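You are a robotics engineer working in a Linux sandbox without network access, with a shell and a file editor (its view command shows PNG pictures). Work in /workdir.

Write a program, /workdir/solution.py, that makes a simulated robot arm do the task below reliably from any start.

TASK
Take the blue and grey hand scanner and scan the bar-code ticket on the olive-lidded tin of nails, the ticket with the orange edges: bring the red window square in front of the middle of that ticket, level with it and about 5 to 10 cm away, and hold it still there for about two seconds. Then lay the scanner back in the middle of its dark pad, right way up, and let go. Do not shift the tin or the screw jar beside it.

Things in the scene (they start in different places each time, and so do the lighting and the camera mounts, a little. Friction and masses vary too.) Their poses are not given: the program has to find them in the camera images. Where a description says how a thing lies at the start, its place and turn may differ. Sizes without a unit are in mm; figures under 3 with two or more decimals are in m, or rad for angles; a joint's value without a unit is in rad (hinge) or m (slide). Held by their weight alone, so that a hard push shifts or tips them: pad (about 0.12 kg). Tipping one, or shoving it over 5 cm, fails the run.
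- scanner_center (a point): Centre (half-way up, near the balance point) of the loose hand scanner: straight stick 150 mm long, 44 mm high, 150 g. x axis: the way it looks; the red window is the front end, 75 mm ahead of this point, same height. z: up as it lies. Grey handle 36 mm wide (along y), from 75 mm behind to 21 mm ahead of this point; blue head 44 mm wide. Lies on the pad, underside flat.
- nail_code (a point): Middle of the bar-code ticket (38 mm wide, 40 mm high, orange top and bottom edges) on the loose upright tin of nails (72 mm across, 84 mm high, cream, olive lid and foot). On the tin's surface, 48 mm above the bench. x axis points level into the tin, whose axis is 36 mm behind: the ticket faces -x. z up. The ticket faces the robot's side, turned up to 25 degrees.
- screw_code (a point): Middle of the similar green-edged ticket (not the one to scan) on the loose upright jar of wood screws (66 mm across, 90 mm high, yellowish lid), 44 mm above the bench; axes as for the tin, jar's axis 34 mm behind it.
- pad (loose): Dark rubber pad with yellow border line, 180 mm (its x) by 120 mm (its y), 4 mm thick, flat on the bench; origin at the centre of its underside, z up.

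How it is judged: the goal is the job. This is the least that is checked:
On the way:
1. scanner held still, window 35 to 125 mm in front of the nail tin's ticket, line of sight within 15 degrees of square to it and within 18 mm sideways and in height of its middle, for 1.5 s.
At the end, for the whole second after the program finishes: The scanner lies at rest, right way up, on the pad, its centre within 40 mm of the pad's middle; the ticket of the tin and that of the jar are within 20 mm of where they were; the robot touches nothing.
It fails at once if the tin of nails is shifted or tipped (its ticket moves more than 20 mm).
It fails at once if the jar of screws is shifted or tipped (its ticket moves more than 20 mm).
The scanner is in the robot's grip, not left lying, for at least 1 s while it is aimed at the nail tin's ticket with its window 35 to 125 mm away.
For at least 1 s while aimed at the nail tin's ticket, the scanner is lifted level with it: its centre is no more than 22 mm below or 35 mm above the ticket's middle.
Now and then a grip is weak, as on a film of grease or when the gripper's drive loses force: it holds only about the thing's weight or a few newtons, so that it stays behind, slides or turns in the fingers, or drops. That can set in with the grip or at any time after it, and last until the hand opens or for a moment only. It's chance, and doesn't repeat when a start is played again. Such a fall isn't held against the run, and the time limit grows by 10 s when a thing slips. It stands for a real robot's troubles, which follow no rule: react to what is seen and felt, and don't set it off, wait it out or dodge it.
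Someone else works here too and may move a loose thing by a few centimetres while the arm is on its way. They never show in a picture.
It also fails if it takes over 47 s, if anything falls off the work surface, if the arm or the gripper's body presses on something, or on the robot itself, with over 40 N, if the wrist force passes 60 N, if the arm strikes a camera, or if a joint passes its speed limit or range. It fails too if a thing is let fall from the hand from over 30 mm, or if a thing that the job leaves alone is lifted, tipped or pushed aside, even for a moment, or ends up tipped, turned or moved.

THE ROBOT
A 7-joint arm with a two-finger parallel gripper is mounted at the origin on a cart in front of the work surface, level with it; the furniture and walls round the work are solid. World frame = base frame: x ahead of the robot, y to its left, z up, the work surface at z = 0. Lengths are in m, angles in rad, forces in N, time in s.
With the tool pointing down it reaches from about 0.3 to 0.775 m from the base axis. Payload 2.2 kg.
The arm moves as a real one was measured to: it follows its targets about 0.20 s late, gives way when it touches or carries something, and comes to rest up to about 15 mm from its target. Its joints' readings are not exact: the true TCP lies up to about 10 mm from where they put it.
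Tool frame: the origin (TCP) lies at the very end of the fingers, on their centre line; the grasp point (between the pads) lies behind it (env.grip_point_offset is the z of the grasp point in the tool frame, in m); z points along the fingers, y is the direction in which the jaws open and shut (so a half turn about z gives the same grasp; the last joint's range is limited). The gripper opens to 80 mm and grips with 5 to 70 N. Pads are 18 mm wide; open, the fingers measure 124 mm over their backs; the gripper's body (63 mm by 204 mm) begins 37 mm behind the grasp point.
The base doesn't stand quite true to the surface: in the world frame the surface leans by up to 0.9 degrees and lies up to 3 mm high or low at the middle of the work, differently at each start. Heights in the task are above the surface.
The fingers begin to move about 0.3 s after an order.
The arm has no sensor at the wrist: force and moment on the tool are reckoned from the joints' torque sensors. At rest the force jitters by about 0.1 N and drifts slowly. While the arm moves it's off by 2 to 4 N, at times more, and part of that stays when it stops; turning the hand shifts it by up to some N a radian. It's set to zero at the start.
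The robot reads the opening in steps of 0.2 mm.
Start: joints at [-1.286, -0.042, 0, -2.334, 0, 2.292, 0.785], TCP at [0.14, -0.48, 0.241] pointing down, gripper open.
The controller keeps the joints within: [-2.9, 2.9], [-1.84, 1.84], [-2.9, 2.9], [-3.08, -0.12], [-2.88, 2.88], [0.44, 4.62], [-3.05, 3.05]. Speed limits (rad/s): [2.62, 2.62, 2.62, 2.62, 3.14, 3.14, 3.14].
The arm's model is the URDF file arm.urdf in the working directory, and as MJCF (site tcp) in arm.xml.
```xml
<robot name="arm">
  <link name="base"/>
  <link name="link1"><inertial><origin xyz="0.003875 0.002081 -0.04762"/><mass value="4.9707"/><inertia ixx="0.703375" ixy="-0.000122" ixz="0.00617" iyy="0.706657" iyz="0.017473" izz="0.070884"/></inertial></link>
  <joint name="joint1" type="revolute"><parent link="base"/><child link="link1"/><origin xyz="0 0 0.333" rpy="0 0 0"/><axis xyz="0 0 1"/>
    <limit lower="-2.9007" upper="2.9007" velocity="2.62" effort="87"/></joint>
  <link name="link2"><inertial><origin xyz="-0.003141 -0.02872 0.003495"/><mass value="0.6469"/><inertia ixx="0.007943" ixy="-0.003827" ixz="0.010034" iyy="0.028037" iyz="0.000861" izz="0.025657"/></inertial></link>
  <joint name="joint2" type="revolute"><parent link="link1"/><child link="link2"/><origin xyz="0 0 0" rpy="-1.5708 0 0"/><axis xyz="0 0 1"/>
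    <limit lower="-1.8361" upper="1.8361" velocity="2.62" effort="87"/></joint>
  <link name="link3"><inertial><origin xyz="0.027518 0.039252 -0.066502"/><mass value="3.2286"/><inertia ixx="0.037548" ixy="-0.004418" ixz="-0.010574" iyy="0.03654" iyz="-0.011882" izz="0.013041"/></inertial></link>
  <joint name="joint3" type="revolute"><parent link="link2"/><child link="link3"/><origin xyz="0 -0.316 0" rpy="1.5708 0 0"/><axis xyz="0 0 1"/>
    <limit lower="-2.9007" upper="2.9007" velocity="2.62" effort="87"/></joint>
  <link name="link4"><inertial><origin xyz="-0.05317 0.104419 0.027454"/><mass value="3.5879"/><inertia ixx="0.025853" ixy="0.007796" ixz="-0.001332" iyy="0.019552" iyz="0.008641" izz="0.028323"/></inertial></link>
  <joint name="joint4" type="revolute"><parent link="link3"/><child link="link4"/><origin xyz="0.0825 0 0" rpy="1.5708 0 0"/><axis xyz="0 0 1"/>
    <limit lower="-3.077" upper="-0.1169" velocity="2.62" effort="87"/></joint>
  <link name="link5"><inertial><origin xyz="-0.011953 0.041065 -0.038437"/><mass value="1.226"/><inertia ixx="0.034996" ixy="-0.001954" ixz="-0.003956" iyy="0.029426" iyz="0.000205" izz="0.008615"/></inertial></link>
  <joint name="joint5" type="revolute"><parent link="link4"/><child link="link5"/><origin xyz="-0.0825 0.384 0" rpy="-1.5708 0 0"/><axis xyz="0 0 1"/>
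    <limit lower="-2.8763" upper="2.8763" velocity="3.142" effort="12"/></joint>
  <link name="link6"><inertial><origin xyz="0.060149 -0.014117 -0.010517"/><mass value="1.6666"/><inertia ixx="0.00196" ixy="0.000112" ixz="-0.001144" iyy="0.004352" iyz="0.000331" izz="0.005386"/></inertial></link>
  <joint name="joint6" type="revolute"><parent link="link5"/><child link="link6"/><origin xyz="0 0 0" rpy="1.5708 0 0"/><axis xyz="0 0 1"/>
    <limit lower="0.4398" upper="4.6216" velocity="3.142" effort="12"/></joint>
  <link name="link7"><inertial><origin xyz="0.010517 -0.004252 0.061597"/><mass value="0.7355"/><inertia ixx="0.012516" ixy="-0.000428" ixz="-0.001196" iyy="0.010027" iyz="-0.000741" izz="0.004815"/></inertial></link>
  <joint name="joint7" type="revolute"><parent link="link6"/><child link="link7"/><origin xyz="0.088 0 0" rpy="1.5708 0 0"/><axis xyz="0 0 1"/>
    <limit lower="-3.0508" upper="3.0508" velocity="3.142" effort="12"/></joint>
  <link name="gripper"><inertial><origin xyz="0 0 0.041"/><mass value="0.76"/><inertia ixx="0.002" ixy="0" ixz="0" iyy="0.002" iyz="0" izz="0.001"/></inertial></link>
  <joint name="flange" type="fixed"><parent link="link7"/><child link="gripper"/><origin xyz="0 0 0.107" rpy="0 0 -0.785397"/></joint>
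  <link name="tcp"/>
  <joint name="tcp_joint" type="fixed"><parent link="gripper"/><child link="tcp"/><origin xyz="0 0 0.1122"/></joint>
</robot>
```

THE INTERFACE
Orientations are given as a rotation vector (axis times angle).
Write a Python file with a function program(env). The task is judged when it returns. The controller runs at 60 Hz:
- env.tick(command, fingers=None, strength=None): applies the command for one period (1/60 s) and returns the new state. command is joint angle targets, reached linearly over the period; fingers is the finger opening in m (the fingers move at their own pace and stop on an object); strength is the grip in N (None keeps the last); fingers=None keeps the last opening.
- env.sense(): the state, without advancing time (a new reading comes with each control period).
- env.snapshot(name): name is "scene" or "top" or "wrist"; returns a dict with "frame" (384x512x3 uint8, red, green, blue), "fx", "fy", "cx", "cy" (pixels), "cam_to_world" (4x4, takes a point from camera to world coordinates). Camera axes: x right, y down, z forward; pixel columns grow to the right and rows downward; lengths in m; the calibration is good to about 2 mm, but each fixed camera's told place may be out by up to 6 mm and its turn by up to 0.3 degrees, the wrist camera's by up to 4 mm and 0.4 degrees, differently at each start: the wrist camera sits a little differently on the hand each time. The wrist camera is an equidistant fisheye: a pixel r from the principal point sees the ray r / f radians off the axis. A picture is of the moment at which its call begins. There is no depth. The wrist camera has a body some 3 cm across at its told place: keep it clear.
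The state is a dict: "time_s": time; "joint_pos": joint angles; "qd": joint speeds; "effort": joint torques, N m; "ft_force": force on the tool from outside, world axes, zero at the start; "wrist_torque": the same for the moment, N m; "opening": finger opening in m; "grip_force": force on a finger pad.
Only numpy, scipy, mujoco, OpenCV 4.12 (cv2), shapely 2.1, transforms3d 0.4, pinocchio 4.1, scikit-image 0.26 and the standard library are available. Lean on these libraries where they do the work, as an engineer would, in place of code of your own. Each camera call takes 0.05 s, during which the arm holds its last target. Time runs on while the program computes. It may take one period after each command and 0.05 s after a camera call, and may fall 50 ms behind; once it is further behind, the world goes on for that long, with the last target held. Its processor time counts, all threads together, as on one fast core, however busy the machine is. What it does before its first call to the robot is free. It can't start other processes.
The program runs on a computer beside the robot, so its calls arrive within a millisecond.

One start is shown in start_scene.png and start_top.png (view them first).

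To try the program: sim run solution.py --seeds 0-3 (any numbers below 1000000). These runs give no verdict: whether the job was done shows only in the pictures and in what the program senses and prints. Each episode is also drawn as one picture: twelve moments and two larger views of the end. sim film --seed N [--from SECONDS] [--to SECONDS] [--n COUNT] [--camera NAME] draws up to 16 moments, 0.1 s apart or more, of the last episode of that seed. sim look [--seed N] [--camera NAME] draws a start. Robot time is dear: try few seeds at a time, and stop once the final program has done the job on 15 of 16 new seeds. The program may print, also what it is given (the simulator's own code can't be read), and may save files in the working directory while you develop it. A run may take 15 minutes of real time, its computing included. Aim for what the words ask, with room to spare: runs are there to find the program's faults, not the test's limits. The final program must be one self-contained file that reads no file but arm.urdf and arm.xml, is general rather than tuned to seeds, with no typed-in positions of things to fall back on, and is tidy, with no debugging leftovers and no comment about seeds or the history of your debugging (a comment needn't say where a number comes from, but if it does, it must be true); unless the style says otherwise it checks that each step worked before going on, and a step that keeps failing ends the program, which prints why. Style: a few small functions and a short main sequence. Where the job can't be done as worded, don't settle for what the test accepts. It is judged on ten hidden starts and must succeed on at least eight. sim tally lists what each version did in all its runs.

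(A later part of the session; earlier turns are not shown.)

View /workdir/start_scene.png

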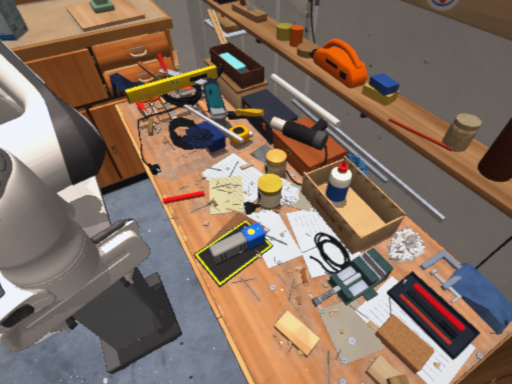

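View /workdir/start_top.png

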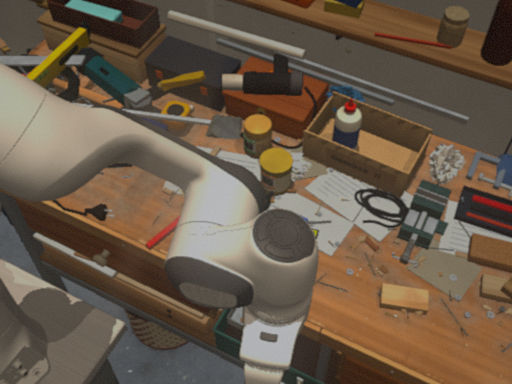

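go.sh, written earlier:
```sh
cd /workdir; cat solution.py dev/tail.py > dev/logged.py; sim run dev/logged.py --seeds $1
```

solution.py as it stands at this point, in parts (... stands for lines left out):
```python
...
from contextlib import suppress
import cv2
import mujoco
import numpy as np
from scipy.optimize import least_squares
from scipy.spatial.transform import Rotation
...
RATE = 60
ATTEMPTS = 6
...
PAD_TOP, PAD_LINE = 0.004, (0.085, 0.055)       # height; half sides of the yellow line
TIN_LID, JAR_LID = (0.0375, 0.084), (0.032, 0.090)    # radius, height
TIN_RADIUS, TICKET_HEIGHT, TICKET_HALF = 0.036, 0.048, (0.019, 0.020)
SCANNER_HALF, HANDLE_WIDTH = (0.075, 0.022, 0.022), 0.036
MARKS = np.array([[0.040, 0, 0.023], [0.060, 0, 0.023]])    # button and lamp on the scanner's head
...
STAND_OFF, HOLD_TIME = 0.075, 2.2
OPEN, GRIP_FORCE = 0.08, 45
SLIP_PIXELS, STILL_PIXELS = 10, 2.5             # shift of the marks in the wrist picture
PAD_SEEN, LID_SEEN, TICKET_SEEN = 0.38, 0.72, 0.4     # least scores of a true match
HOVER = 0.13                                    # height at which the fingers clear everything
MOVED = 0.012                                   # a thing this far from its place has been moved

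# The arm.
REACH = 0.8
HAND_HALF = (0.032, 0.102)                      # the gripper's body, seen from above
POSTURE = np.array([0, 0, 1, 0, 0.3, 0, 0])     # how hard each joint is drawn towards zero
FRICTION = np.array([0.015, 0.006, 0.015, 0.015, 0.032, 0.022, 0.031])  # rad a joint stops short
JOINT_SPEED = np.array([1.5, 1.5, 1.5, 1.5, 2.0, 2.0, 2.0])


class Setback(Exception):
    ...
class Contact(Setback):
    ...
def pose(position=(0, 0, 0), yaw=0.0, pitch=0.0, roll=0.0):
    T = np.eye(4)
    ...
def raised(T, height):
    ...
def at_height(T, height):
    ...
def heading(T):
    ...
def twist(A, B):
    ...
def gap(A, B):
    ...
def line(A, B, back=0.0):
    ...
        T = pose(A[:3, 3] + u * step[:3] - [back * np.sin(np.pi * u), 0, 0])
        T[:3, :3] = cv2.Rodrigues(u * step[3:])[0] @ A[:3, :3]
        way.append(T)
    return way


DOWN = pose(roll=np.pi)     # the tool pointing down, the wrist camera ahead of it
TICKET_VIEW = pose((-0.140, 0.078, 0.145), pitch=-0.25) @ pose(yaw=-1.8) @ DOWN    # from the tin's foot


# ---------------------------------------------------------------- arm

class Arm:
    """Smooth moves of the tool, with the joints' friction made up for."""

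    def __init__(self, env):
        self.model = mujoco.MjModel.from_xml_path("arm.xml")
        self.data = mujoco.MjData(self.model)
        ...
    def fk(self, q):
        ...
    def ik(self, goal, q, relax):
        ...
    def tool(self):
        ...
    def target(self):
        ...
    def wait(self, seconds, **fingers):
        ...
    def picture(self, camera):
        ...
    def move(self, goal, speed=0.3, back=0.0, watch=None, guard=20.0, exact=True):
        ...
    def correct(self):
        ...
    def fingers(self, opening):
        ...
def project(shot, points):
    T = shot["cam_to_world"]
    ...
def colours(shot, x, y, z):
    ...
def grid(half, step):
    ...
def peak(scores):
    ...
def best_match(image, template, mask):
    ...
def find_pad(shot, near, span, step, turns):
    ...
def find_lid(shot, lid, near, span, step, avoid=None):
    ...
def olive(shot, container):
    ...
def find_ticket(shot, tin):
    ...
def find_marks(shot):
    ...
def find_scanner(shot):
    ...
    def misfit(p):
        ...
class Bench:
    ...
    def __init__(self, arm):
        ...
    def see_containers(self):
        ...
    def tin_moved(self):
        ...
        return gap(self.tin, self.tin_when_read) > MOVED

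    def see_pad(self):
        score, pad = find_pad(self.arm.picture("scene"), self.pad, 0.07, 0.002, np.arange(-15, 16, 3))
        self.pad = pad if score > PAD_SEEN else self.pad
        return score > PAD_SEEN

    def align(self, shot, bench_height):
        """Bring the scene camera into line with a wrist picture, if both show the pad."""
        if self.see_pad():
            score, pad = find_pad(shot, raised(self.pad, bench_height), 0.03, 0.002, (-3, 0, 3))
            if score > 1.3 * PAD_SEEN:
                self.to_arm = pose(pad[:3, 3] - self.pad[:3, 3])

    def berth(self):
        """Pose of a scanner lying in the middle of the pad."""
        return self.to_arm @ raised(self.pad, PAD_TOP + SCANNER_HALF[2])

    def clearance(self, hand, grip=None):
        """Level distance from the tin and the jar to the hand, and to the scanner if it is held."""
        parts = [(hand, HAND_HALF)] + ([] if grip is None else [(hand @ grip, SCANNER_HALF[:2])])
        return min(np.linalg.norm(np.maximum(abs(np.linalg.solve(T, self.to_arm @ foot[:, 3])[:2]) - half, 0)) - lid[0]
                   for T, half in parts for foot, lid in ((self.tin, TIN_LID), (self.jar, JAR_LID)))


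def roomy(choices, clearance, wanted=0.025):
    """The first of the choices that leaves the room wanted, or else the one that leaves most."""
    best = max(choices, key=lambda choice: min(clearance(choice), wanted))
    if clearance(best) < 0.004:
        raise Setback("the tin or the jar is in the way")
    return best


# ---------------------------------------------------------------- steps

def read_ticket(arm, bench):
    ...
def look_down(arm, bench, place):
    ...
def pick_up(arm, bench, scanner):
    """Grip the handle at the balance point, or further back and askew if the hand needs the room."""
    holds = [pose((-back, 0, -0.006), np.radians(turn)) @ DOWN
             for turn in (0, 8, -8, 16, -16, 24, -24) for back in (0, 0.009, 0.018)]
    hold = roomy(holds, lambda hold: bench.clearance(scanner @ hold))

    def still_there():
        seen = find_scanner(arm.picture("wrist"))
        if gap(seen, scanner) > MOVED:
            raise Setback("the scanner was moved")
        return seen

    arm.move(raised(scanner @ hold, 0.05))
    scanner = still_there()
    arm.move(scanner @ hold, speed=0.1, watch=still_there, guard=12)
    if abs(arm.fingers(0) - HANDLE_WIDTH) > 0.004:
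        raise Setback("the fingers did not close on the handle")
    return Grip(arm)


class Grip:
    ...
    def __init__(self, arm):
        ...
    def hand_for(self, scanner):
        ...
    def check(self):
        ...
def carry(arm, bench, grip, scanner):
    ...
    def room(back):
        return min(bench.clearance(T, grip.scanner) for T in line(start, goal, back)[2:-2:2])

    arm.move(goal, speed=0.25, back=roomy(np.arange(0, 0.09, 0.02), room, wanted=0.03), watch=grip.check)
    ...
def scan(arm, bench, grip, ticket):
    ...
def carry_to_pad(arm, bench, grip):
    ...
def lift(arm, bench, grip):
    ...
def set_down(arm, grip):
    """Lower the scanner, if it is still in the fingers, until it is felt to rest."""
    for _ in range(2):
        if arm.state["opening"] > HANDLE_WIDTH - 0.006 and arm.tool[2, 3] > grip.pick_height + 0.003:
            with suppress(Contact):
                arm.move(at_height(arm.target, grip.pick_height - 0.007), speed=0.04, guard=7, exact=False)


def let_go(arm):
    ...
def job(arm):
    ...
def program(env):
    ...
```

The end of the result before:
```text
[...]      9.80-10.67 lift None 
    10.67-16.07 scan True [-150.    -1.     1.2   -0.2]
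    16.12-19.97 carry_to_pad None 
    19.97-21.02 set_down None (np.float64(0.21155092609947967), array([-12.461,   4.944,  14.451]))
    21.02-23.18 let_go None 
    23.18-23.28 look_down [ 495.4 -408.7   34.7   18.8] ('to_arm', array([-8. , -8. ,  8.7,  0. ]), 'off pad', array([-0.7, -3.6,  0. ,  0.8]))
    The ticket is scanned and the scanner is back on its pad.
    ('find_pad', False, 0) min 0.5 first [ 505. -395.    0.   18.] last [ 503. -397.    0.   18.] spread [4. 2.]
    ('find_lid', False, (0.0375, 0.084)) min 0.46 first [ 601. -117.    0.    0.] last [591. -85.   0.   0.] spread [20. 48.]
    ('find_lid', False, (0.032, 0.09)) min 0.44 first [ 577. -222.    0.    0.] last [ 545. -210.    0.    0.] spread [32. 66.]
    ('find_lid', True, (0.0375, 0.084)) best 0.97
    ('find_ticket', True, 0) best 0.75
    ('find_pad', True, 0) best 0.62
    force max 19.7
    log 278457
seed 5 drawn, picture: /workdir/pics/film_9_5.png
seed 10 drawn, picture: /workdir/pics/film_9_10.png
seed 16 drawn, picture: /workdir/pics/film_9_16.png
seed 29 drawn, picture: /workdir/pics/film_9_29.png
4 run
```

```bash
cd /workdir; cat > dev/v2.py <<'E'
import pickle,sys; sys.path.insert(0,'.')
from solution import *
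np.set_printoptions(precision=1,suppress=True,linewidth=160)
P=lambda T:np.r_[T[:3,3]*1e3,np.degrees(heading(T))]
class E:
    def sense(s): return dict(joint_pos=np.zeros(7))
A=Arm(E()); ims=[]
for tag in ('255706','264616','278457','251231'):
    log,shots,ev,sc=pickle.load(open(f'data/r_{tag}.pkl','rb')); print(tag)
    W=[s for s in shots if s[0]=='wrist']; w=dict(W[1][2],fisheye=True); s=find_scanner(w); print(P(s))
    pad=[v for k,v in sc.items() if k[0]=='find_pad' and not k[1]][0][1][2]
    print([(dz,round(float(find_pad(w,pose((pad[0]/1e3,pad[1]/1e3,dz/1e3),np.radians(pad[3])),.03,.002,(-3,-1.5,0,1.5,3))[0]),2)) for dz in range(-6,15,2)])
    for k,v in sc.items():
        if k[0]=='find_lid' and not k[1]: print([(x[0],x[1],int(x[2][0]),int(x[2][1])) for x in v if x[1]<.9])
    t=W[1][1]['time_s']; S=[s for s in shots if s[0]=='scene' and s[1]['time_s']>t][0]
    ims.append(np.hstack([w['frame'],cv2.resize(S[2]['frame'][110:302,140:396],None,fx=2,fy=2),W[min(8,len(W)-1)][2]['frame']]))
cv2.imwrite('pics/m.png',np.vstack(ims)[...,::-1])
e=[e for e in ev if e[0]=='set_down'][-1]
for q,s in log[::3]:
    if e[1]-.1<s['time_s']<e[2]+1.6: print(round(s['time_s'],2),A.fk(q)[:3,3]*1e3,A.fk(s['joint_pos'])[:3,3]*1e3,s['ft_force'],round(s['opening']*1e3,1))
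E
python3 dev/v2.py
```

View /workdir/pics/m.png

```text
255706
[ 533.4 -430.6   36.    -9.7]
[(-6, 0.36), (-4, 0.38), (-2, 0.41), (0, 0.43), (2, 0.46), (4, 0.48), (6, 0.49), (8, 0.49), (10, 0.48), (12, 0.46), (14, 0.42)]
[(4.1, 0.33, 530, -326), (10.7, 0.28, 552, -366), (10.8, 0.28, 550, -368), (16.0, 0.28, 552, -366), (16.1, 0.28, 552, -368), (21.4, 0.27, 552, -366), (21.5, 0.27, 552, -364), (27.5, 0.34, 622, -316), (27.7, 0.27, 552, -366), (32.9, 0.26, 616, -304), (33.0, 0.25, 554, -366)]
[(4.1, 0.29, 664, -117), (10.7, 0.29, 642, -223), (10.8, 0.24, 656, -215), (16.0, 0.27, 656, -215), (16.1, 0.25, 642, -227), (21.4, 0.22, 662, -211), (21.5, 0.23, 588, -181), (27.5, 0.29, 588, -193), (27.7, 0.23, 648, -219), (32.9, 0.3, 656, -223), (33.0, 0.26, 588, -197)]
264616
[ 505.9 -409.4   26.3   -5. ]
[(-6, 0.55), (-4, 0.55), (-2, 0.53), (0, 0.51), (2, 0.48), (4, 0.44), (6, 0.41), (8, 0.38), (10, 0.35), (12, 0.34), (14, 0.33)]
[(4.2, 0.55, 568, -257), (9.7, 0.44, 532, -341), (16.9, 0.41, 590, -261)]
[(4.2, 0.58, 603, -42), (9.7, 0.61, 653, -92), (16.9, 0.58, 655, -90)]
278457
[ 505.  -395.9   33.3   27.8]
[(-6, 0.43), (-4, 0.47), (-2, 0.5), (0, 0.54), (2, 0.57), (4, 0.59), (6, 0.6), (8, 0.59), (10, 0.57), (12, 0.53), (14, 0.49)]
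[(5.5, 0.46, 611, -69), (10.7, 0.51, 597, -107), (20.0, 0.5, 591, -85)]
[(5.5, 0.49, 561, -276), (10.7, 0.46, 553, -212), (20.0, 0.44, 545, -210)]
251231
[ 453.2 -324.9   29.3   -4.8]
[(-6, 0.52), (-4, 0.55), (-2, 0.58), (0, 0.59), (2, 0.59), (4, 0.58), (6, 0.54), (8, 0.5), (10, 0.45), (12, 0.41), (14, 0.39)]
[(14.0, 0.88, 641, -140), (19.3, 0.86, 641, -140), (26.8, 0.87, 641, -140)]
[]
26.88 [ 450.1 -337.9   45.5] [ 448.8 -337.5   44.6] [ 0.6 -1.4 -2.8] 35.7
26.93 [ 450.2 -337.9   44.6] [ 448.8 -337.5   44.6] [ 0.7 -1.6 -2.6] 35.7
26.98 [ 450.7 -338.3   44.3] [ 448.7 -337.3   44.4] [ 0.4 -1.2 -2.4] 35.7
27.02 [ 451.6 -339.    43.8] [ 448.6 -337.    43.9] [-0.3 -1.  -3. ] 35.7
27.07 [ 452.6 -339.8   43.3] [ 448.4 -336.7   43.3] [-0.6 -1.6 -2.5] 35.7
27.12 [ 453.9 -340.7   42.6] [ 448.2 -336.4   42.7] [ 0.3 -1.8 -2.4] 35.7
27.18 [ 455.3 -341.8   41.8] [ 448.  -336.2   42.1] [ 0.8 -1.3 -1.7] 35.7
27.23 [ 456.9 -343.    41. ] [ 447.9 -336.1   41.6] [ 0.4 -1.6 -1.2] 35.7
27.27 [ 457.4 -343.4   39.5] [ 448.2 -336.3   41.3] [-0.  -1.1 -1.5] 35.7
27.32 [ 457.3 -343.5   37.5] [ 449.  -336.9   41.1] [-0.1 -1.5 -1.9] 35.7
27.38 [ 457.3 -343.5   35.5] [ 449.9 -337.5   40.6] [-0.7 -2.9 -1.5] 35.7
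27.43 [ 457.2 -343.6   33.5] [ 450.5 -337.9   39.8] [-0.6 -1.2 -2. ] 35.7
27.48 [ 457.2 -343.6   31.5] [ 450.8 -338.    38.5] [ 0.  -0.7 -2. ] 35.7
27.52 [ 457.1 -343.7   29.5] [ 450.9 -338.1   36.9] [ 1.2 -1.8 -1.5] 35.7
27.57 [ 457.1 -343.8   27.6] [ 450.9 -338.    35.1] [ 0.4 -1.8 -2. ] 35.7
27.62 [ 457.1 -343.8   25.9] [ 450.8 -337.9   33. ] [-0.6 -1.7 -2. ] 35.7
27.68 [ 457.  -343.9   24.3] [ 450.8 -337.8   31. ] [ 0.2 -1.8 -1.8] 35.7
27.73 [ 457.  -343.9   22.9] [ 450.7 -337.7   28.8] [ 1.7 -2.7 -1.7] 35.7
27.77 [ 457.  -343.9   21.7] [ 450.7 -337.7   26.8] [ 1.  -2.9 -1.3] 35.7
27.82 [ 456.9 -344.    20.7] [ 450.7 -337.6   24.9] [ 0.6 -2.2 -0.8] 35.7
27.88 [ 456.9 -344.    20.1] [ 450.8 -337.7   23.3] [ 1.3 -1.4  3.1] 35.7
27.93 [ 451.  -337.7   23. ] [ 451.2 -337.9   23.1] [-2.1 -0.5  2.9] 35.7
27.98 [ 451.  -337.7   23. ] [ 451.2 -338.    23.2] [-1.3 -0.5  3.1] 35.7
28.02 [ 451.  -337.7   23. ] [ 451.2 -337.9   23.2] [-1.3 -0.8  3.2] 35.7
28.07 [ 451.  -337.7   23. ] [ 451.2 -338.    23.2] [-1.1 -0.7  3. ] 35.7
28.12 [ 451.  -337.7   23. ] [ 451.2 -338.    23.2] [-0.9 -0.5  3.1] 35.7
28.18 [ 451.  -337.7   23. ] [ 451.2 -338.    23.2] [-1.  -0.5  3.2] 35.7
28.23 [ 451.  -337.7   23. ] [ 451.2 -337.9   23.1] [ 0.8 -1.8  0.2] 36.8
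28.27 [ 451.  -337.7   23. ] [ 451.2 -337.9   23.1] [ 0.8 -1.9  0.3] 40.6
28.32 [ 451.  -337.7   23. ] [ 451.2 -337.9   23.1] [ 0.9 -1.8  0.5] 45.1
28.38 [ 451.  -337.7   23. ] [ 451.2 -337.9   23.1] [ 0.9 -1.8  0.3] 49.7
28.43 [ 451.  -337.7   23. ] [ 451.2 -337.9   23.1] [ 0.9 -1.6  0.2] 54.8
28.48 [ 451.  -337.7   23. ] [ 451.2 -337.9   23.1] [ 0.9 -1.4  0.2] 59.7
28.52 [ 451.  -337.7   23. ] [ 451.2 -337.9   23.1] [ 0.8 -1.5  0.4] 64.7
28.57 [ 451.  -337.7   23. ] [ 451.2 -337.9   23.1] [ 1.1 -1.3  0.3] 69.8
28.62 [ 451.  -337.7   23. ] [ 451.2 -337.9   23.1] [ 0.9 -1.3  0.4] 74.8
28.68 [ 451.  -337.7   23. ] [ 451.2 -337.9   23.1] [ 1.  -1.3  0.2] 78.2
28.73 [ 451.  -337.7   23. ] [ 451.2 -337.9   23.1] [ 1.1 -1.3  0.1] 79.3
28.77 [ 451.  -337.7   23. ] [ 451.2 -337.9   23.1] [ 0.9 -1.4  0.2] 79.8
28.82 [ 451.  -337.7   23. ] [ 451.2 -337.9   23.1] [ 1.  -1.3  0.4] 79.8
28.88 [ 451.  -337.7   23. ] [ 451.2 -337.9   23.1] [ 1.  -1.3  0. ] 80.0
28.93 [ 451.  -337.7   23. ] [ 451.2 -337.9   23.1] [ 0.7 -1.4  0.2] 80.0
28.98 [ 451.  -337.7   25.6] [ 451.2 -337.9   23.1] [ 0.7 -1.3  0.1] 80.0
29.02 [ 445.1 -333.1   25.6] [ 451.2 -337.9   23.1] [ 0.9 -1.3  0.2] 80.0
29.07 [ 442.6 -330.6   29.7] [ 451.2 -337.9   23.1] [ 0.7 -1.3 -0. ] 80.0
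29.12 [ 442.9 -330.2   38.1] [ 450.6 -337.5   22.8] [ 0.8 -2.2  0.3] 80.0
29.18 [ 443.3 -329.6   48.5] [ 449.4 -336.6   22.2] [-0.2 -2.6 -0.4] 80.0
29.23 [ 443.8 -329.    60.2] [ 448.5 -336.    22.5] [-0.  -2.7 -0.6] 80.0
29.27 [ 444.3 -328.4   72.6] [ 448.  -335.7   24.7] [-0.5 -1.3 -1.4] 80.0
29.32 [ 444.7 -327.8   85. ] [ 448.2 -335.9   29.3] [-0.4 -2.7 -3. ] 80.0
29.38 [ 445.1 -327.4   96.7] [ 448.9 -336.3   36.6] [-0.7 -1.5 -1.8] 80.0
29.43 [ 445.3 -327.1  107.1] [ 450.  -336.9   46.4] [ 0.3 -1.4 -1.4] 80.0
29.48 [ 445.6 -327.   115.6] [ 451.3 -337.5   58.1] [-0.1 -1.9 -0.4] 80.0
```

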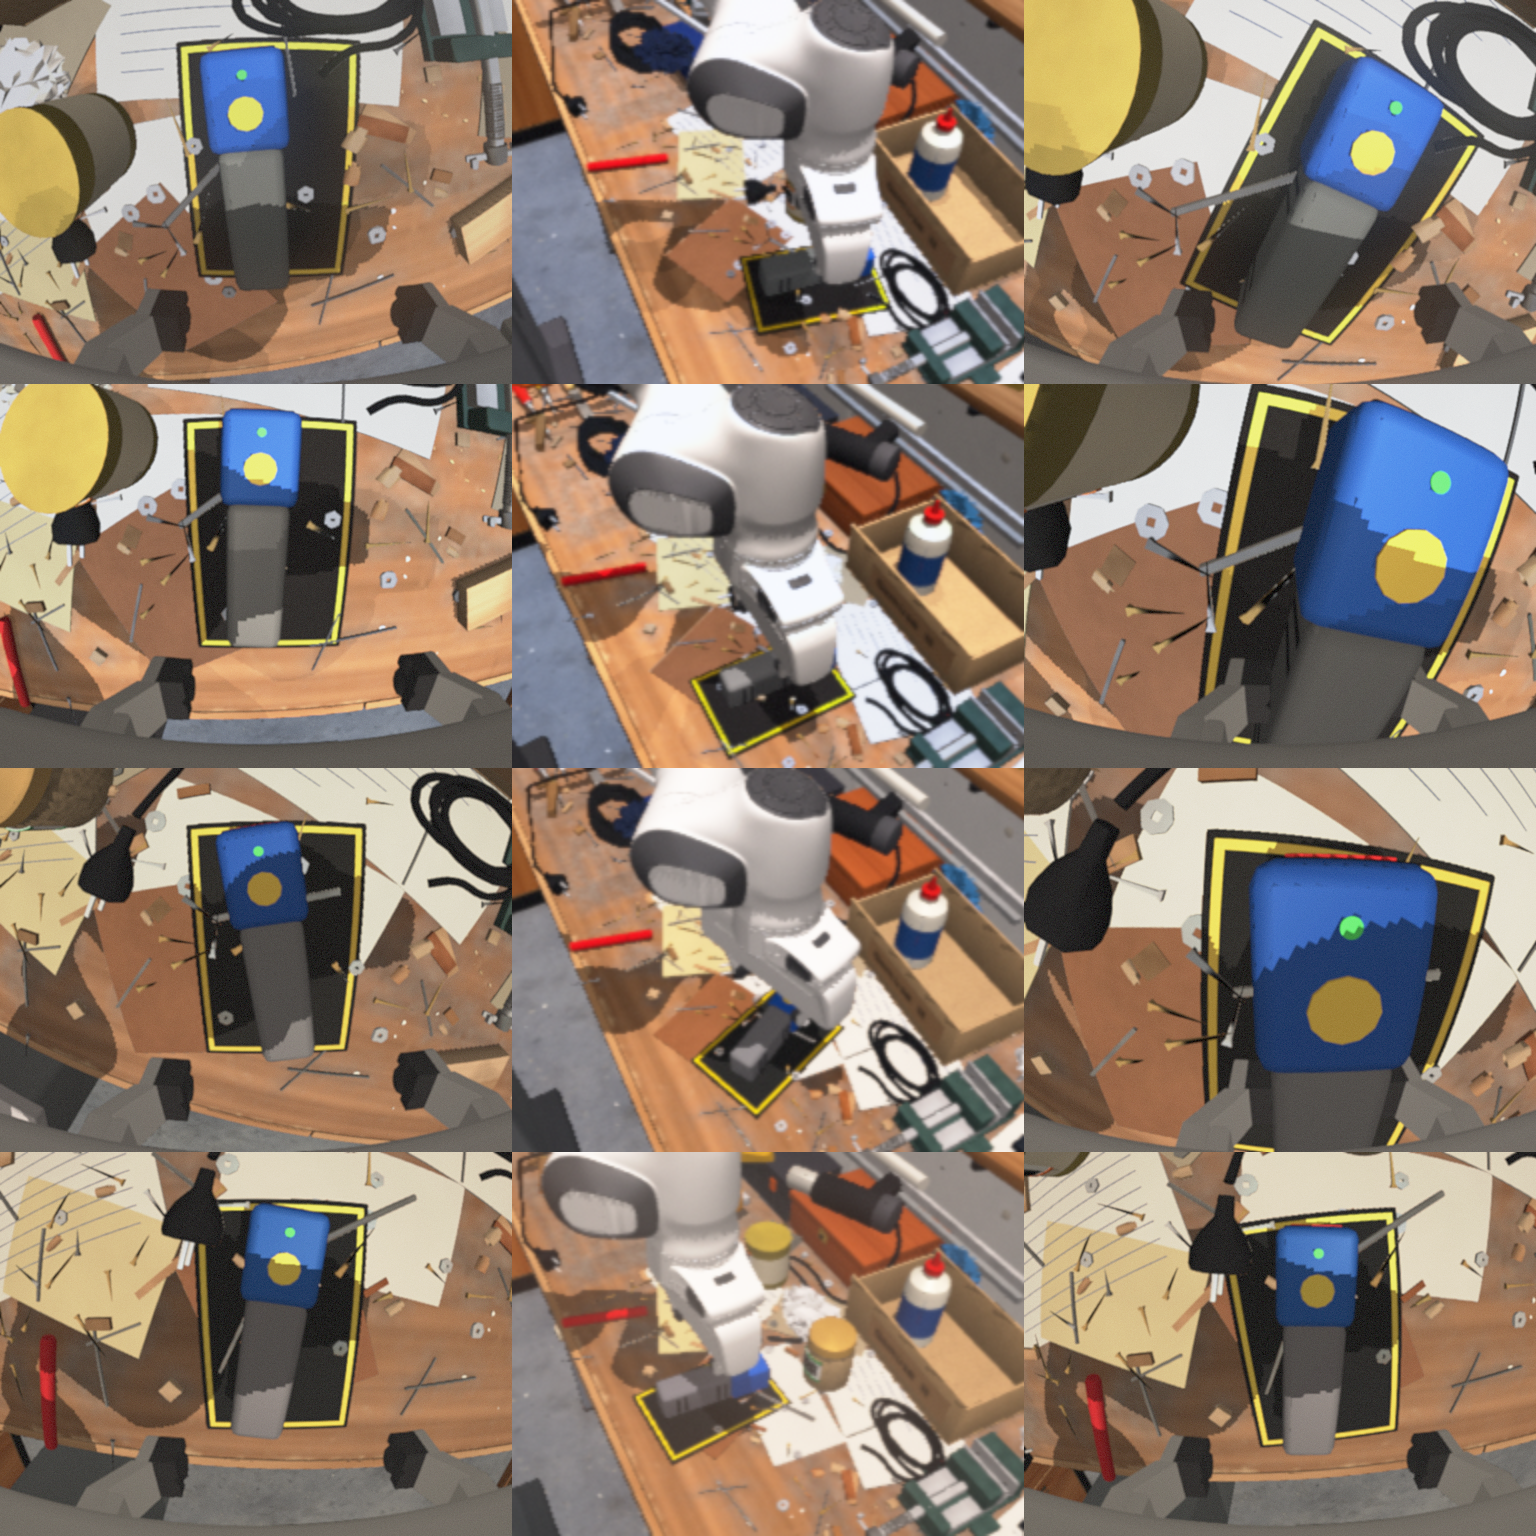

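```bash
cd /workdir; python3 - <<'E'
s=open('solution.py').read()
def rep(a,b):
    global s
    assert a in s,a
    s=s.replace(a,b)
rep('''    # from the tin's foot
''','''    # from the tin's foot
# Tool poses on the scanner, best first: each keeps the gripper's body further back than the last.
HOLDS = [pose((-back, 0, up), pitch=-np.radians(lean)) @ DOWN for back, up, lean in
         ((0, -0.006, 0), (0.009, -0.006, 0), (0.018, -0.006, 0), (0.024, -0.003, 15), (0.032, 0.001, 25))]
''')
rep('''    holds = [pose((-back, 0, -0.006), np.radians(turn)) @ DOWN
             for turn in (0, 8, -8, 16, -16, 24, -24) for back in (0, 0.009, 0.018)]
    hold = roomy(holds,''','''    hold = roomy(HOLDS,''')
rep("or further back and askew if","or further back if")
rep("HANDLE_WIDTH) > 0.004","HANDLE_WIDTH) > 0.003")
rep("wanted=0.025)","wanted=0.02)")
a=s.index("    def align"); b=s.index("    def berth")
s=s[:a]+'''    def align(self, shot, bench_height):
        """Bring the places into line with a wrist picture, which shows what the arm is hiding."""
        if self.see_pad():
            score, pad = find_pad(shot, raised(self.pad, bench_height), 0.03, 0.002, (-3, 0, 3))
            if score > PAD_SEEN:
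                self.to_arm = pose(pad[:3, 3] - self.pad[:3, 3])

        def checked(lid, foot, other):
            score, seen = find_lid(shot, lid, self.to_arm @ foot, 0.06, 0.002, avoid=self.to_arm @ other)
            seen = np.linalg.inv(self.to_arm) @ seen
            return seen if score > LID_SEEN and gap(seen, foot) > 1.5 * MOVED else foot

        self.tin, self.jar = checked(TIN_LID, self.tin, self.jar), checked(JAR_LID, self.jar, self.tin)

'''+s[b:]
a=s.index("    def clearance"); b=s.index("def roomy")
s=s[:a]+'''    def clearance(self, hand, grip=None):
        """Distance from the two lids to the hand's outline, and to the scanner's if it is held."""
        def distance(part, half, foot, lid):
            centre = np.linalg.solve(part, self.to_arm @ raised(foot, lid[1])[:, 3])
            return np.linalg.norm(np.maximum(abs(centre[:2]) - half[:2], 0)) - lid[0]

        parts = [(hand, HAND_HALF)] + ([] if grip is None else [(hand @ grip, SCANNER_HALF)])
        return min(distance(*part, *container) for part in parts
                   for container in ((self.tin, TIN_LID), (self.jar, JAR_LID)))


'''+s[b:]
rep('''        return min(bench.clearance(T, grip.scanner) for T in line(start, goal, back)[2:-2:2])

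    arm.move(goal, speed=0.25, back=roomy(np.arange(0, 0.09, 0.02), room, wanted=0.03), watch=grip.check)''','''        return min(bench.clearance(T, grip.scanner) for T in line(start, goal, back)[::2])

    arm.move(goal, speed=0.25, back=roomy((0, 0.02, 0.04, 0.06), room, wanted=0.045), watch=grip.check)''')
rep("min(clearance(choice), wanted))","round(min(clearance(choice), wanted), 3))")
rep("speed=0.04, guard=7","speed=0.03, guard=7")
open('solution.py','w').write(s)
E
sh dev/go.sh 16,5
```

```text
seed 16: ran (28.77 s, 0.67 s of it while the program computed)
  peaks (forces smoothed over 0.04 s; joint_speed as a share of its limit): {'wrist_N': 6.98, 'joint_speed': 0.61}
  printed:
     0.52- 2.37 read_ticket [ 558.2 -315.6   56.    -5.5] 
     2.47- 4.08 look_down [ 533.4 -430.6   36.    -9.7] ('to_arm', array([ -2., -14.,  10.,   0.]), 'off pad', array([ 4.2, 12.9,  0. ,  5.3]))
     4.13- 8.20 pick_up (array([27.6, -2. , 14.2, -0.4]), 0.035717) ('clear', 12)
     8.20- 9.10 lift None 
     9.10- 9.15 scan raised [ -13.9 -104.3  -11.1   -3.6]
    Trying again: the tin or the jar is in the way.
     9.20-10.50 set_down None (np.float64(-0.14123650508540697), array([-9.97 , 15.063, 26.755]))
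    10.50-12.62 let_go None 
    12.67-12.77 look_down [ 528.7 -430.8   36.1   -9.9] ('to_arm', array([ -4. , -14. ,  10.1,   0. ]), 'off pad', array([ 1.7, 12. ,  0. ,  5.1]))
    12.82-16.25 pick_up (array([27.5, -2. , 14.7, -0.5]), 0.035717) ('clear', 16)
    16.25-17.13 lift None 
    17.13-21.45 scan True [-149.3    0.1    4.    -0.1]
    21.50-23.83 carry_to_pad None 
    23.83-25.15 set_down None (np.float64(0.07512519350300062), array([-6.465,  5.349, 16.525]))
    25.15-27.27 let_go None 
    27.27-27.37 look_down [ 523.9 -443.9   36.    -3.9] ('to_arm', array([ -4., -14.,  10.,   0.]), 'off pad', array([ 0.4, -1.9,  0. , 11.1]))
    The ticket is scanned and the scanner is back on its pad.
    ('find_pad', False, 0) min 0.32 first [ 530. -430.    0.  -12.] last [ 528. -428.    0.  -15.] spread [2. 2.]
    ('find_lid', False, (0.0375, 0.084)) min 0.33 first [ 586. -312.    0.    0.] last [ 584. -312.    0.    0.] spread [56. 14.]
    ('find_lid', False, (0.032, 0.09)) min 0.26 first [ 658. -189.    0.    0.] last [ 658. -187.    0.    0.] spread [12. 72.]
    ('find_lid', True, (0.0375, 0.084)) best 0.97
    ('find_ticket', True, 0) best 0.8
    ('find_pad', True, 0) best 0.47
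    ('find_lid', True, (0.032, 0.09)) best 0.25
    force max 32.3
    log 255706
seed 5: ran (21.48 s, 0.62 s of it while the program computed)
  peaks (forces smoothed over 0.04 s; joint_speed as a share of its limit): {'wrist_N': 7.1, 'joint_speed': 0.62}
  printed:
     0.49- 2.31 read_ticket [ 541.6 -302.7   48.   -10.1] 
     2.41- 4.16 look_down [ 505.9 -409.4   26.6   -5. ] ('to_arm', array([  6. , -10. ,   0.6,   0. ]), 'off pad', array([12.4, 11.3,  0. , -2. ]))
     4.21- 8.44 pick_up (array([22.4, -0.1,  3.9, -0.4]), 0.035717) ('clear', 25)
     8.44- 9.32 lift None 
     9.32-14.04 scan True [-151.    -0.3    2.    -0.6]
    14.09-16.49 carry_to_pad None 
    16.49-17.82 set_down None (np.float64(-0.13227138719662523), array([-10.882,   2.156,  16.06 ]))
    17.82-20.01 let_go None 
    20.01-20.11 look_down [ 493.7 -423.1   27.    -2.6] ('to_arm', array([ 4., -8.,  1.,  0.]), 'off pad', array([ 3. , -4.9,  0. ,  0.4]))
    The ticket is scanned and the scanner is back on its pad.
    ('find_pad', False, 0) min 0.48 first [ 485. -410.    0.    0.] last [ 487. -410.    0.   -3.] spread [4. 0.]
    ('find_lid', False, (0.0375, 0.084)) min 0.52 first [ 568. -303.    0.    0.] last [ 568. -303.    0.    0.] spread [ 2. 46.]
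    ('find_lid', False, (0.032, 0.09)) min 0.56 first [ 631. -102.    0.    0.] last [ 629. -102.    0.    0.] spread [32. 64.]
    ('find_lid', True, (0.0375, 0.084)) best 0.98
    ('find_ticket', True, 0) best 0.79
    ('find_pad', True, 0) best 0.51
    ('find_lid', True, (0.032, 0.09)) best 0.0
    force max 19.5
    log 264616
seed 5 drawn, picture: /workdir/pics/film_11_5.png
seed 16 drawn, picture: /workdir/pics/film_11_16.png
2 run
```

```bash
cd /workdir; python3 - <<'E'
s=open('solution.py').read()
def rep(a,b):
    global s
    assert a in s,a
    s=s.replace(a,b)
a=s.index("    def clearance"); b=s.index("def roomy")
s=s[:a]+'''    def clearance(self, hand, grip=None):
        """Level distance from the tin and the jar to the gripper's body, and to a held scanner."""
        def distance(part, half, foot, lid):
            outline = pose(part[:3, 3], heading(part))
            centre = np.linalg.solve(outline, self.to_arm @ foot[:, 3])
            return np.linalg.norm(np.maximum(abs(centre[:2]) - half[:2], 0)) - lid[0]

        parts = [(hand @ pose((0, 0, -FINGER_LENGTH)), HAND_HALF)]
        if grip is not None:
            parts.append((hand @ grip, SCANNER_HALF))
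        return min(distance(*part, *container) for part in parts
                   for container in ((self.tin, TIN_LID), (self.jar, JAR_LID)))


'''+s[b:]
rep("HAND_HALF = (0.032, 0.102)                      # the gripper's body, seen from above","HAND_HALF, FINGER_LENGTH = (0.032, 0.102), 0.046     # the gripper's body; how far behind the tips")
open('solution.py','w').write(s)
E
sh dev/go.sh 100-105 | grep -v "^    ('find_\(ticket\|lid', True\)\|let_go\|drawn"
```

```text
seed 100: ran (4.87 s, 0.85 s of it while the program computed)
  peaks (forces smoothed over 0.04 s; joint_speed as a share of its limit): {'wrist_N': 1.87, 'joint_speed': 0.5}
  printed:
     0.54- 3.51 read_ticket raised 
    Stopped: no orange-edged ticket is to be seen on the tin.
    ('find_pad', False, 0) min 0.69 first [ 505. -300.    0.    6.] last [ 505. -300.    0.    6.] spread [0. 0.]
    ('find_lid', False, (0.0375, 0.084)) min 0.95 first [637. -96.   0.   0.] last [637. -96.   0.   0.] spread [0. 0.]
    ('find_lid', False, (0.032, 0.09)) min 0.96 first [ 652. -204.    0.    0.] last [ 652. -206.    0.    0.] spread [0. 2.]
    force max 3.9
    log 270940
seed 101: ran (20.59 s, 0.66 s of it while the program computed)
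  peaks (forces smoothed over 0.04 s; joint_speed as a share of its limit): {'wrist_N': 4.13, 'joint_speed': 0.63}
  printed:
     0.54- 2.61 read_ticket [ 569.2 -258.6   54.     5.7] 
     2.71- 4.66 look_down [ 428.2 -385.5   28.5   -3.1] ('to_arm', array([  2. , -14. ,   2.5,   0. ]), 'off pad', array([-15.8,  11.5,   0. ,  -3.1]))
     4.71- 8.47 pick_up (array([-2.6, -0.6, -4.6, -0.2]), 0.035717) ('clear', 94)
     8.47- 9.36 lift None 
     9.36-13.28 scan True [-151.3   -1.6   -4.8   -0.4]
    13.32-15.22 carry_to_pad None 
    15.22-16.89 set_down None (np.float64(0.6876021223047452), array([-2.775,  0.007,  3.316]))
    19.12-19.23 look_down [ 446.8 -403.    29.2    0.5] ('to_arm', array([  2. , -12. ,   3.2,   0. ]), 'off pad', array([ 2.8, -6. ,  0. ,  0.5]))
    The ticket is scanned and the scanner is back on its pad.
    ('find_pad', False, 0) min 0.54 first [ 440. -385.    0.    0.] last [ 442. -385.    0.    0.] spread [2. 2.]
    ('find_lid', False, (0.0375, 0.084)) min 0.58 first [ 595. -252.    0.    0.] last [ 607. -258.    0.    0.] spread [12.  6.]
    ('find_lid', False, (0.032, 0.09)) min 0.88 first [ 649. -153.    0.    0.] last [ 653. -151.    0.    0.] spread [4. 2.]
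    ('find_pad', True, 0) best 0.64
    force max 6.6
    log 250081
seed 102: stopped at 47.00 s: out of time (47.0 s, 0.68 s of it while the program computed)
  peaks (forces smoothed over 0.04 s; joint_speed as a share of its limit): {'wrist_N': 16.73, 'joint_speed': 0.66}
  printed:
     0.57- 2.89 read_ticket [ 550.5 -108.8   48.    -9.9] 
     2.99- 5.47 look_down [ 494.2 -454.2   22.5   21.1] ('to_arm', array([ 6. , -8. , -3.5,  0. ]), 'off pad', array([ 0.5, 11. ,  0. ,  9.1]))
     5.53- 9.88 pick_up (array([-0.3, -1.7, -4.8,  0.3]), 0.035717) ('clear', 115)
     9.88-10.74 lift None 
    10.74-12.91 scan raised [-113.8  -70.9  -15.9    4.6]
    Trying again: the hand met something.
    12.96-13.57 set_down None (np.float64(12.685392746373342), array([-2.287,  2.077,  4.822]))
    15.78-15.88 look_down [ 427.4 -173.8   24.9   -6.8] ('to_arm', array([ 6. , -8. , -3.5,  0. ]), 'off pad', array([ -6.6, 299.1,   2.5, -18.8]))
    15.97-20.54 pick_up raised ('clear', 72)
    Trying again: the fingers did not close on the handle.
    22.59-22.69 look_down [ 426.5 -175.1   24.    -6.6] ('to_arm', array([ 6. , -8. , -3.5,  0. ]), 'off pad', array([ -7.7, 298. ,   1.5, -18.6]))
    22.74-27.27 pick_up raised ('clear', 72)
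    Trying again: the fingers did not close on the handle.
    29.32-29.43 look_down [ 426.7 -175.5   24.5   -6.9] ('to_arm', array([ 6. , -8. , -3.5,  0. ]), 'off pad', array([ -7.6, 297.6,   2. , -18.9]))
    29.48-34.01 pick_up raised ('clear', 71)
    Trying again: the fingers did not close on the handle.
    36.06-36.16 look_down [ 425.4 -177.7   23.8   -7.3] ('to_arm', array([ 6. , -8. , -3.5,  0. ]), 'off pad', array([ -9.4, 295.7,   1.3, -19.3]))
    36.21-40.74 pick_up raised ('clear', 72)
    Trying again: the fingers did not close on the handle.
    42.79-42.89 look_down [ 425.  -176.    23.9   -5.2] ('to_arm', array([ 6. , -8. , -3.5,  0. ]), 'off pad', array([ -9.3, 297.4,   1.4, -17.2]))
    ('find_pad', False, 0) min 0.63 first [ 490. -455.    0.   12.] last [ 490. -457.    0.   12.] spread [0. 2.]
    ('find_lid', False, (0.0375, 0.084)) min 0.45 first [ 571. -114.    0.    0.] last [ 571. -112.    0.    0.] spread [70. 36.]
    ('find_lid', False, (0.032, 0.09)) min 0.48 first [ 634. -318.    0.    0.] last [ 632. -320.    0.    0.] spread [52. 34.]
    ('find_pad', True, 0) best 0.53
    force max 26.7
    log 252796
seed 103: ran (21.06 s, 0.68 s of it while the program computed)
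  peaks (forces smoothed over 0.04 s; joint_speed as a share of its limit): {'wrist_N': 4.47, 'joint_speed': 0.62}
  printed:
     0.55- 2.32 read_ticket [ 571.5 -401.4   50.    16.7] 
     2.42- 4.20 look_down [ 428.2 -461.8   26.7   -8.3] ('to_arm', array([ 4. , -4. ,  0.7,  0. ]), 'off pad', array([12.4, -2.1,  0. , -5.3]))
     4.25- 8.58 pick_up (array([-2.5,  0.8, -3.9,  0.7]), 0.035717) ('clear', 89)
     8.58- 9.47 lift None 
     9.47-13.63 scan True [-150.8    0.7   -2.6    0.7]
    13.68-15.68 carry_to_pad None 
    15.68-17.35 set_down None (np.float64(0.07564352379023365), array([-2.707,  2.904,  2.644]))
    19.58-19.68 look_down [ 420.3 -462.8   27.3   -2.9] ('to_arm', array([ 4. , -4. ,  1.3,  0. ]), 'off pad', array([ 4.5, -3.6,  0. ,  0.1]))
    The ticket is scanned and the scanner is back on its pad.
    ('find_pad', False, 0) min 0.53 first [ 410. -455.    0.    0.] last [ 412. -455.    0.   -3.] spread [4. 0.]
    ('find_lid', False, (0.0375, 0.084)) min 0.94 first [ 595. -396.    0.    0.] last [ 595. -396.    0.    0.] spread [0. 2.]
    ('find_lid', False, (0.032, 0.09)) min 0.44 first [ 586. -162.    0.    0.] last [ 586. -162.    0.    0.] spread [22. 70.]
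    ('find_pad', True, 0) best 0.51
    force max 5.6
    log 239944
seed 104: ran (4.3 s, 0.8 s of it while the program computed)
  peaks (forces smoothed over 0.04 s; joint_speed as a share of its limit): {'wrist_N': 1.64, 'joint_speed': 0.4}
  printed:
     0.50- 2.95 read_ticket raised 
    Stopped: no orange-edged ticket is to be seen on the tin.
    ('find_pad', False, 0) min 0.67 first [ 480. -445.    0.   12.] last [ 480. -445.    0.   12.] spread [0. 0.]
    ('find_lid', False, (0.0375, 0.084)) min 0.76 first [ 598. -309.    0.    0.] last [ 598. -309.    0.    0.] spread [0. 0.]
    ('find_lid', False, (0.032, 0.09)) min 0.74 first [835. -96.   0.   0.] last [833. -96.   0.   0.] spread [2. 0.]
    force max 3.9
    log 260485
seed 105: ran (22.73 s, 0.63 s of it while the program computed)
  peaks (forces smoothed over 0.04 s; joint_speed as a share of its limit): {'wrist_N': 4.01, 'joint_speed': 0.67}
  printed:
     0.50- 2.87 read_ticket [ 603.  -140.2   56.     1.9] 
     2.97- 5.07 look_down [ 468.  -387.3   33.8  -12.8] ('to_arm', array([  2. , -16. ,   7.8,   0. ]), 'off pad', array([-6.6, -2.7,  0. , -0.8]))
     5.12- 9.42 pick_up (array([-2.9,  2.6, -4.5,  0.4]), 0.035717) ('clear', 71)
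     9.42-10.28 lift None 
    10.28-15.03 scan True [-149.8    1.2   -1.3   -0. ]
    15.08-17.75 carry_to_pad None 
    17.75-19.08 set_down None (np.float64(0.13312001955567698), array([-6.911,  0.007,  8.203]))
    21.25-21.35 look_down [ 477.3 -390.1   34.1  -11.1] ('to_arm', array([  2. , -16. ,   8.1,   0. ]), 'off pad', array([ 3.1, -3.5,  0. ,  0.9]))
    The ticket is scanned and the scanner is back on its pad.
    ('find_pad', False, 0) min 0.4 first [ 475. -370.    0.  -12.] last [ 473. -370.    0.  -12.] spread [2. 0.]
    ('find_lid', False, (0.0375, 0.084)) min 0.29 first [ 634. -132.    0.    0.] last [ 604. -164.    0.    0.] spread [64. 32.]
    ('find_lid', False, (0.032, 0.09)) min 0.58 first [ 616. -246.    0.    0.] last [ 628. -256.    0.    0.] spread [12. 10.]
    ('find_pad', True, 0) best 0.58
    force max 10.7
    log 265507
6 run
```

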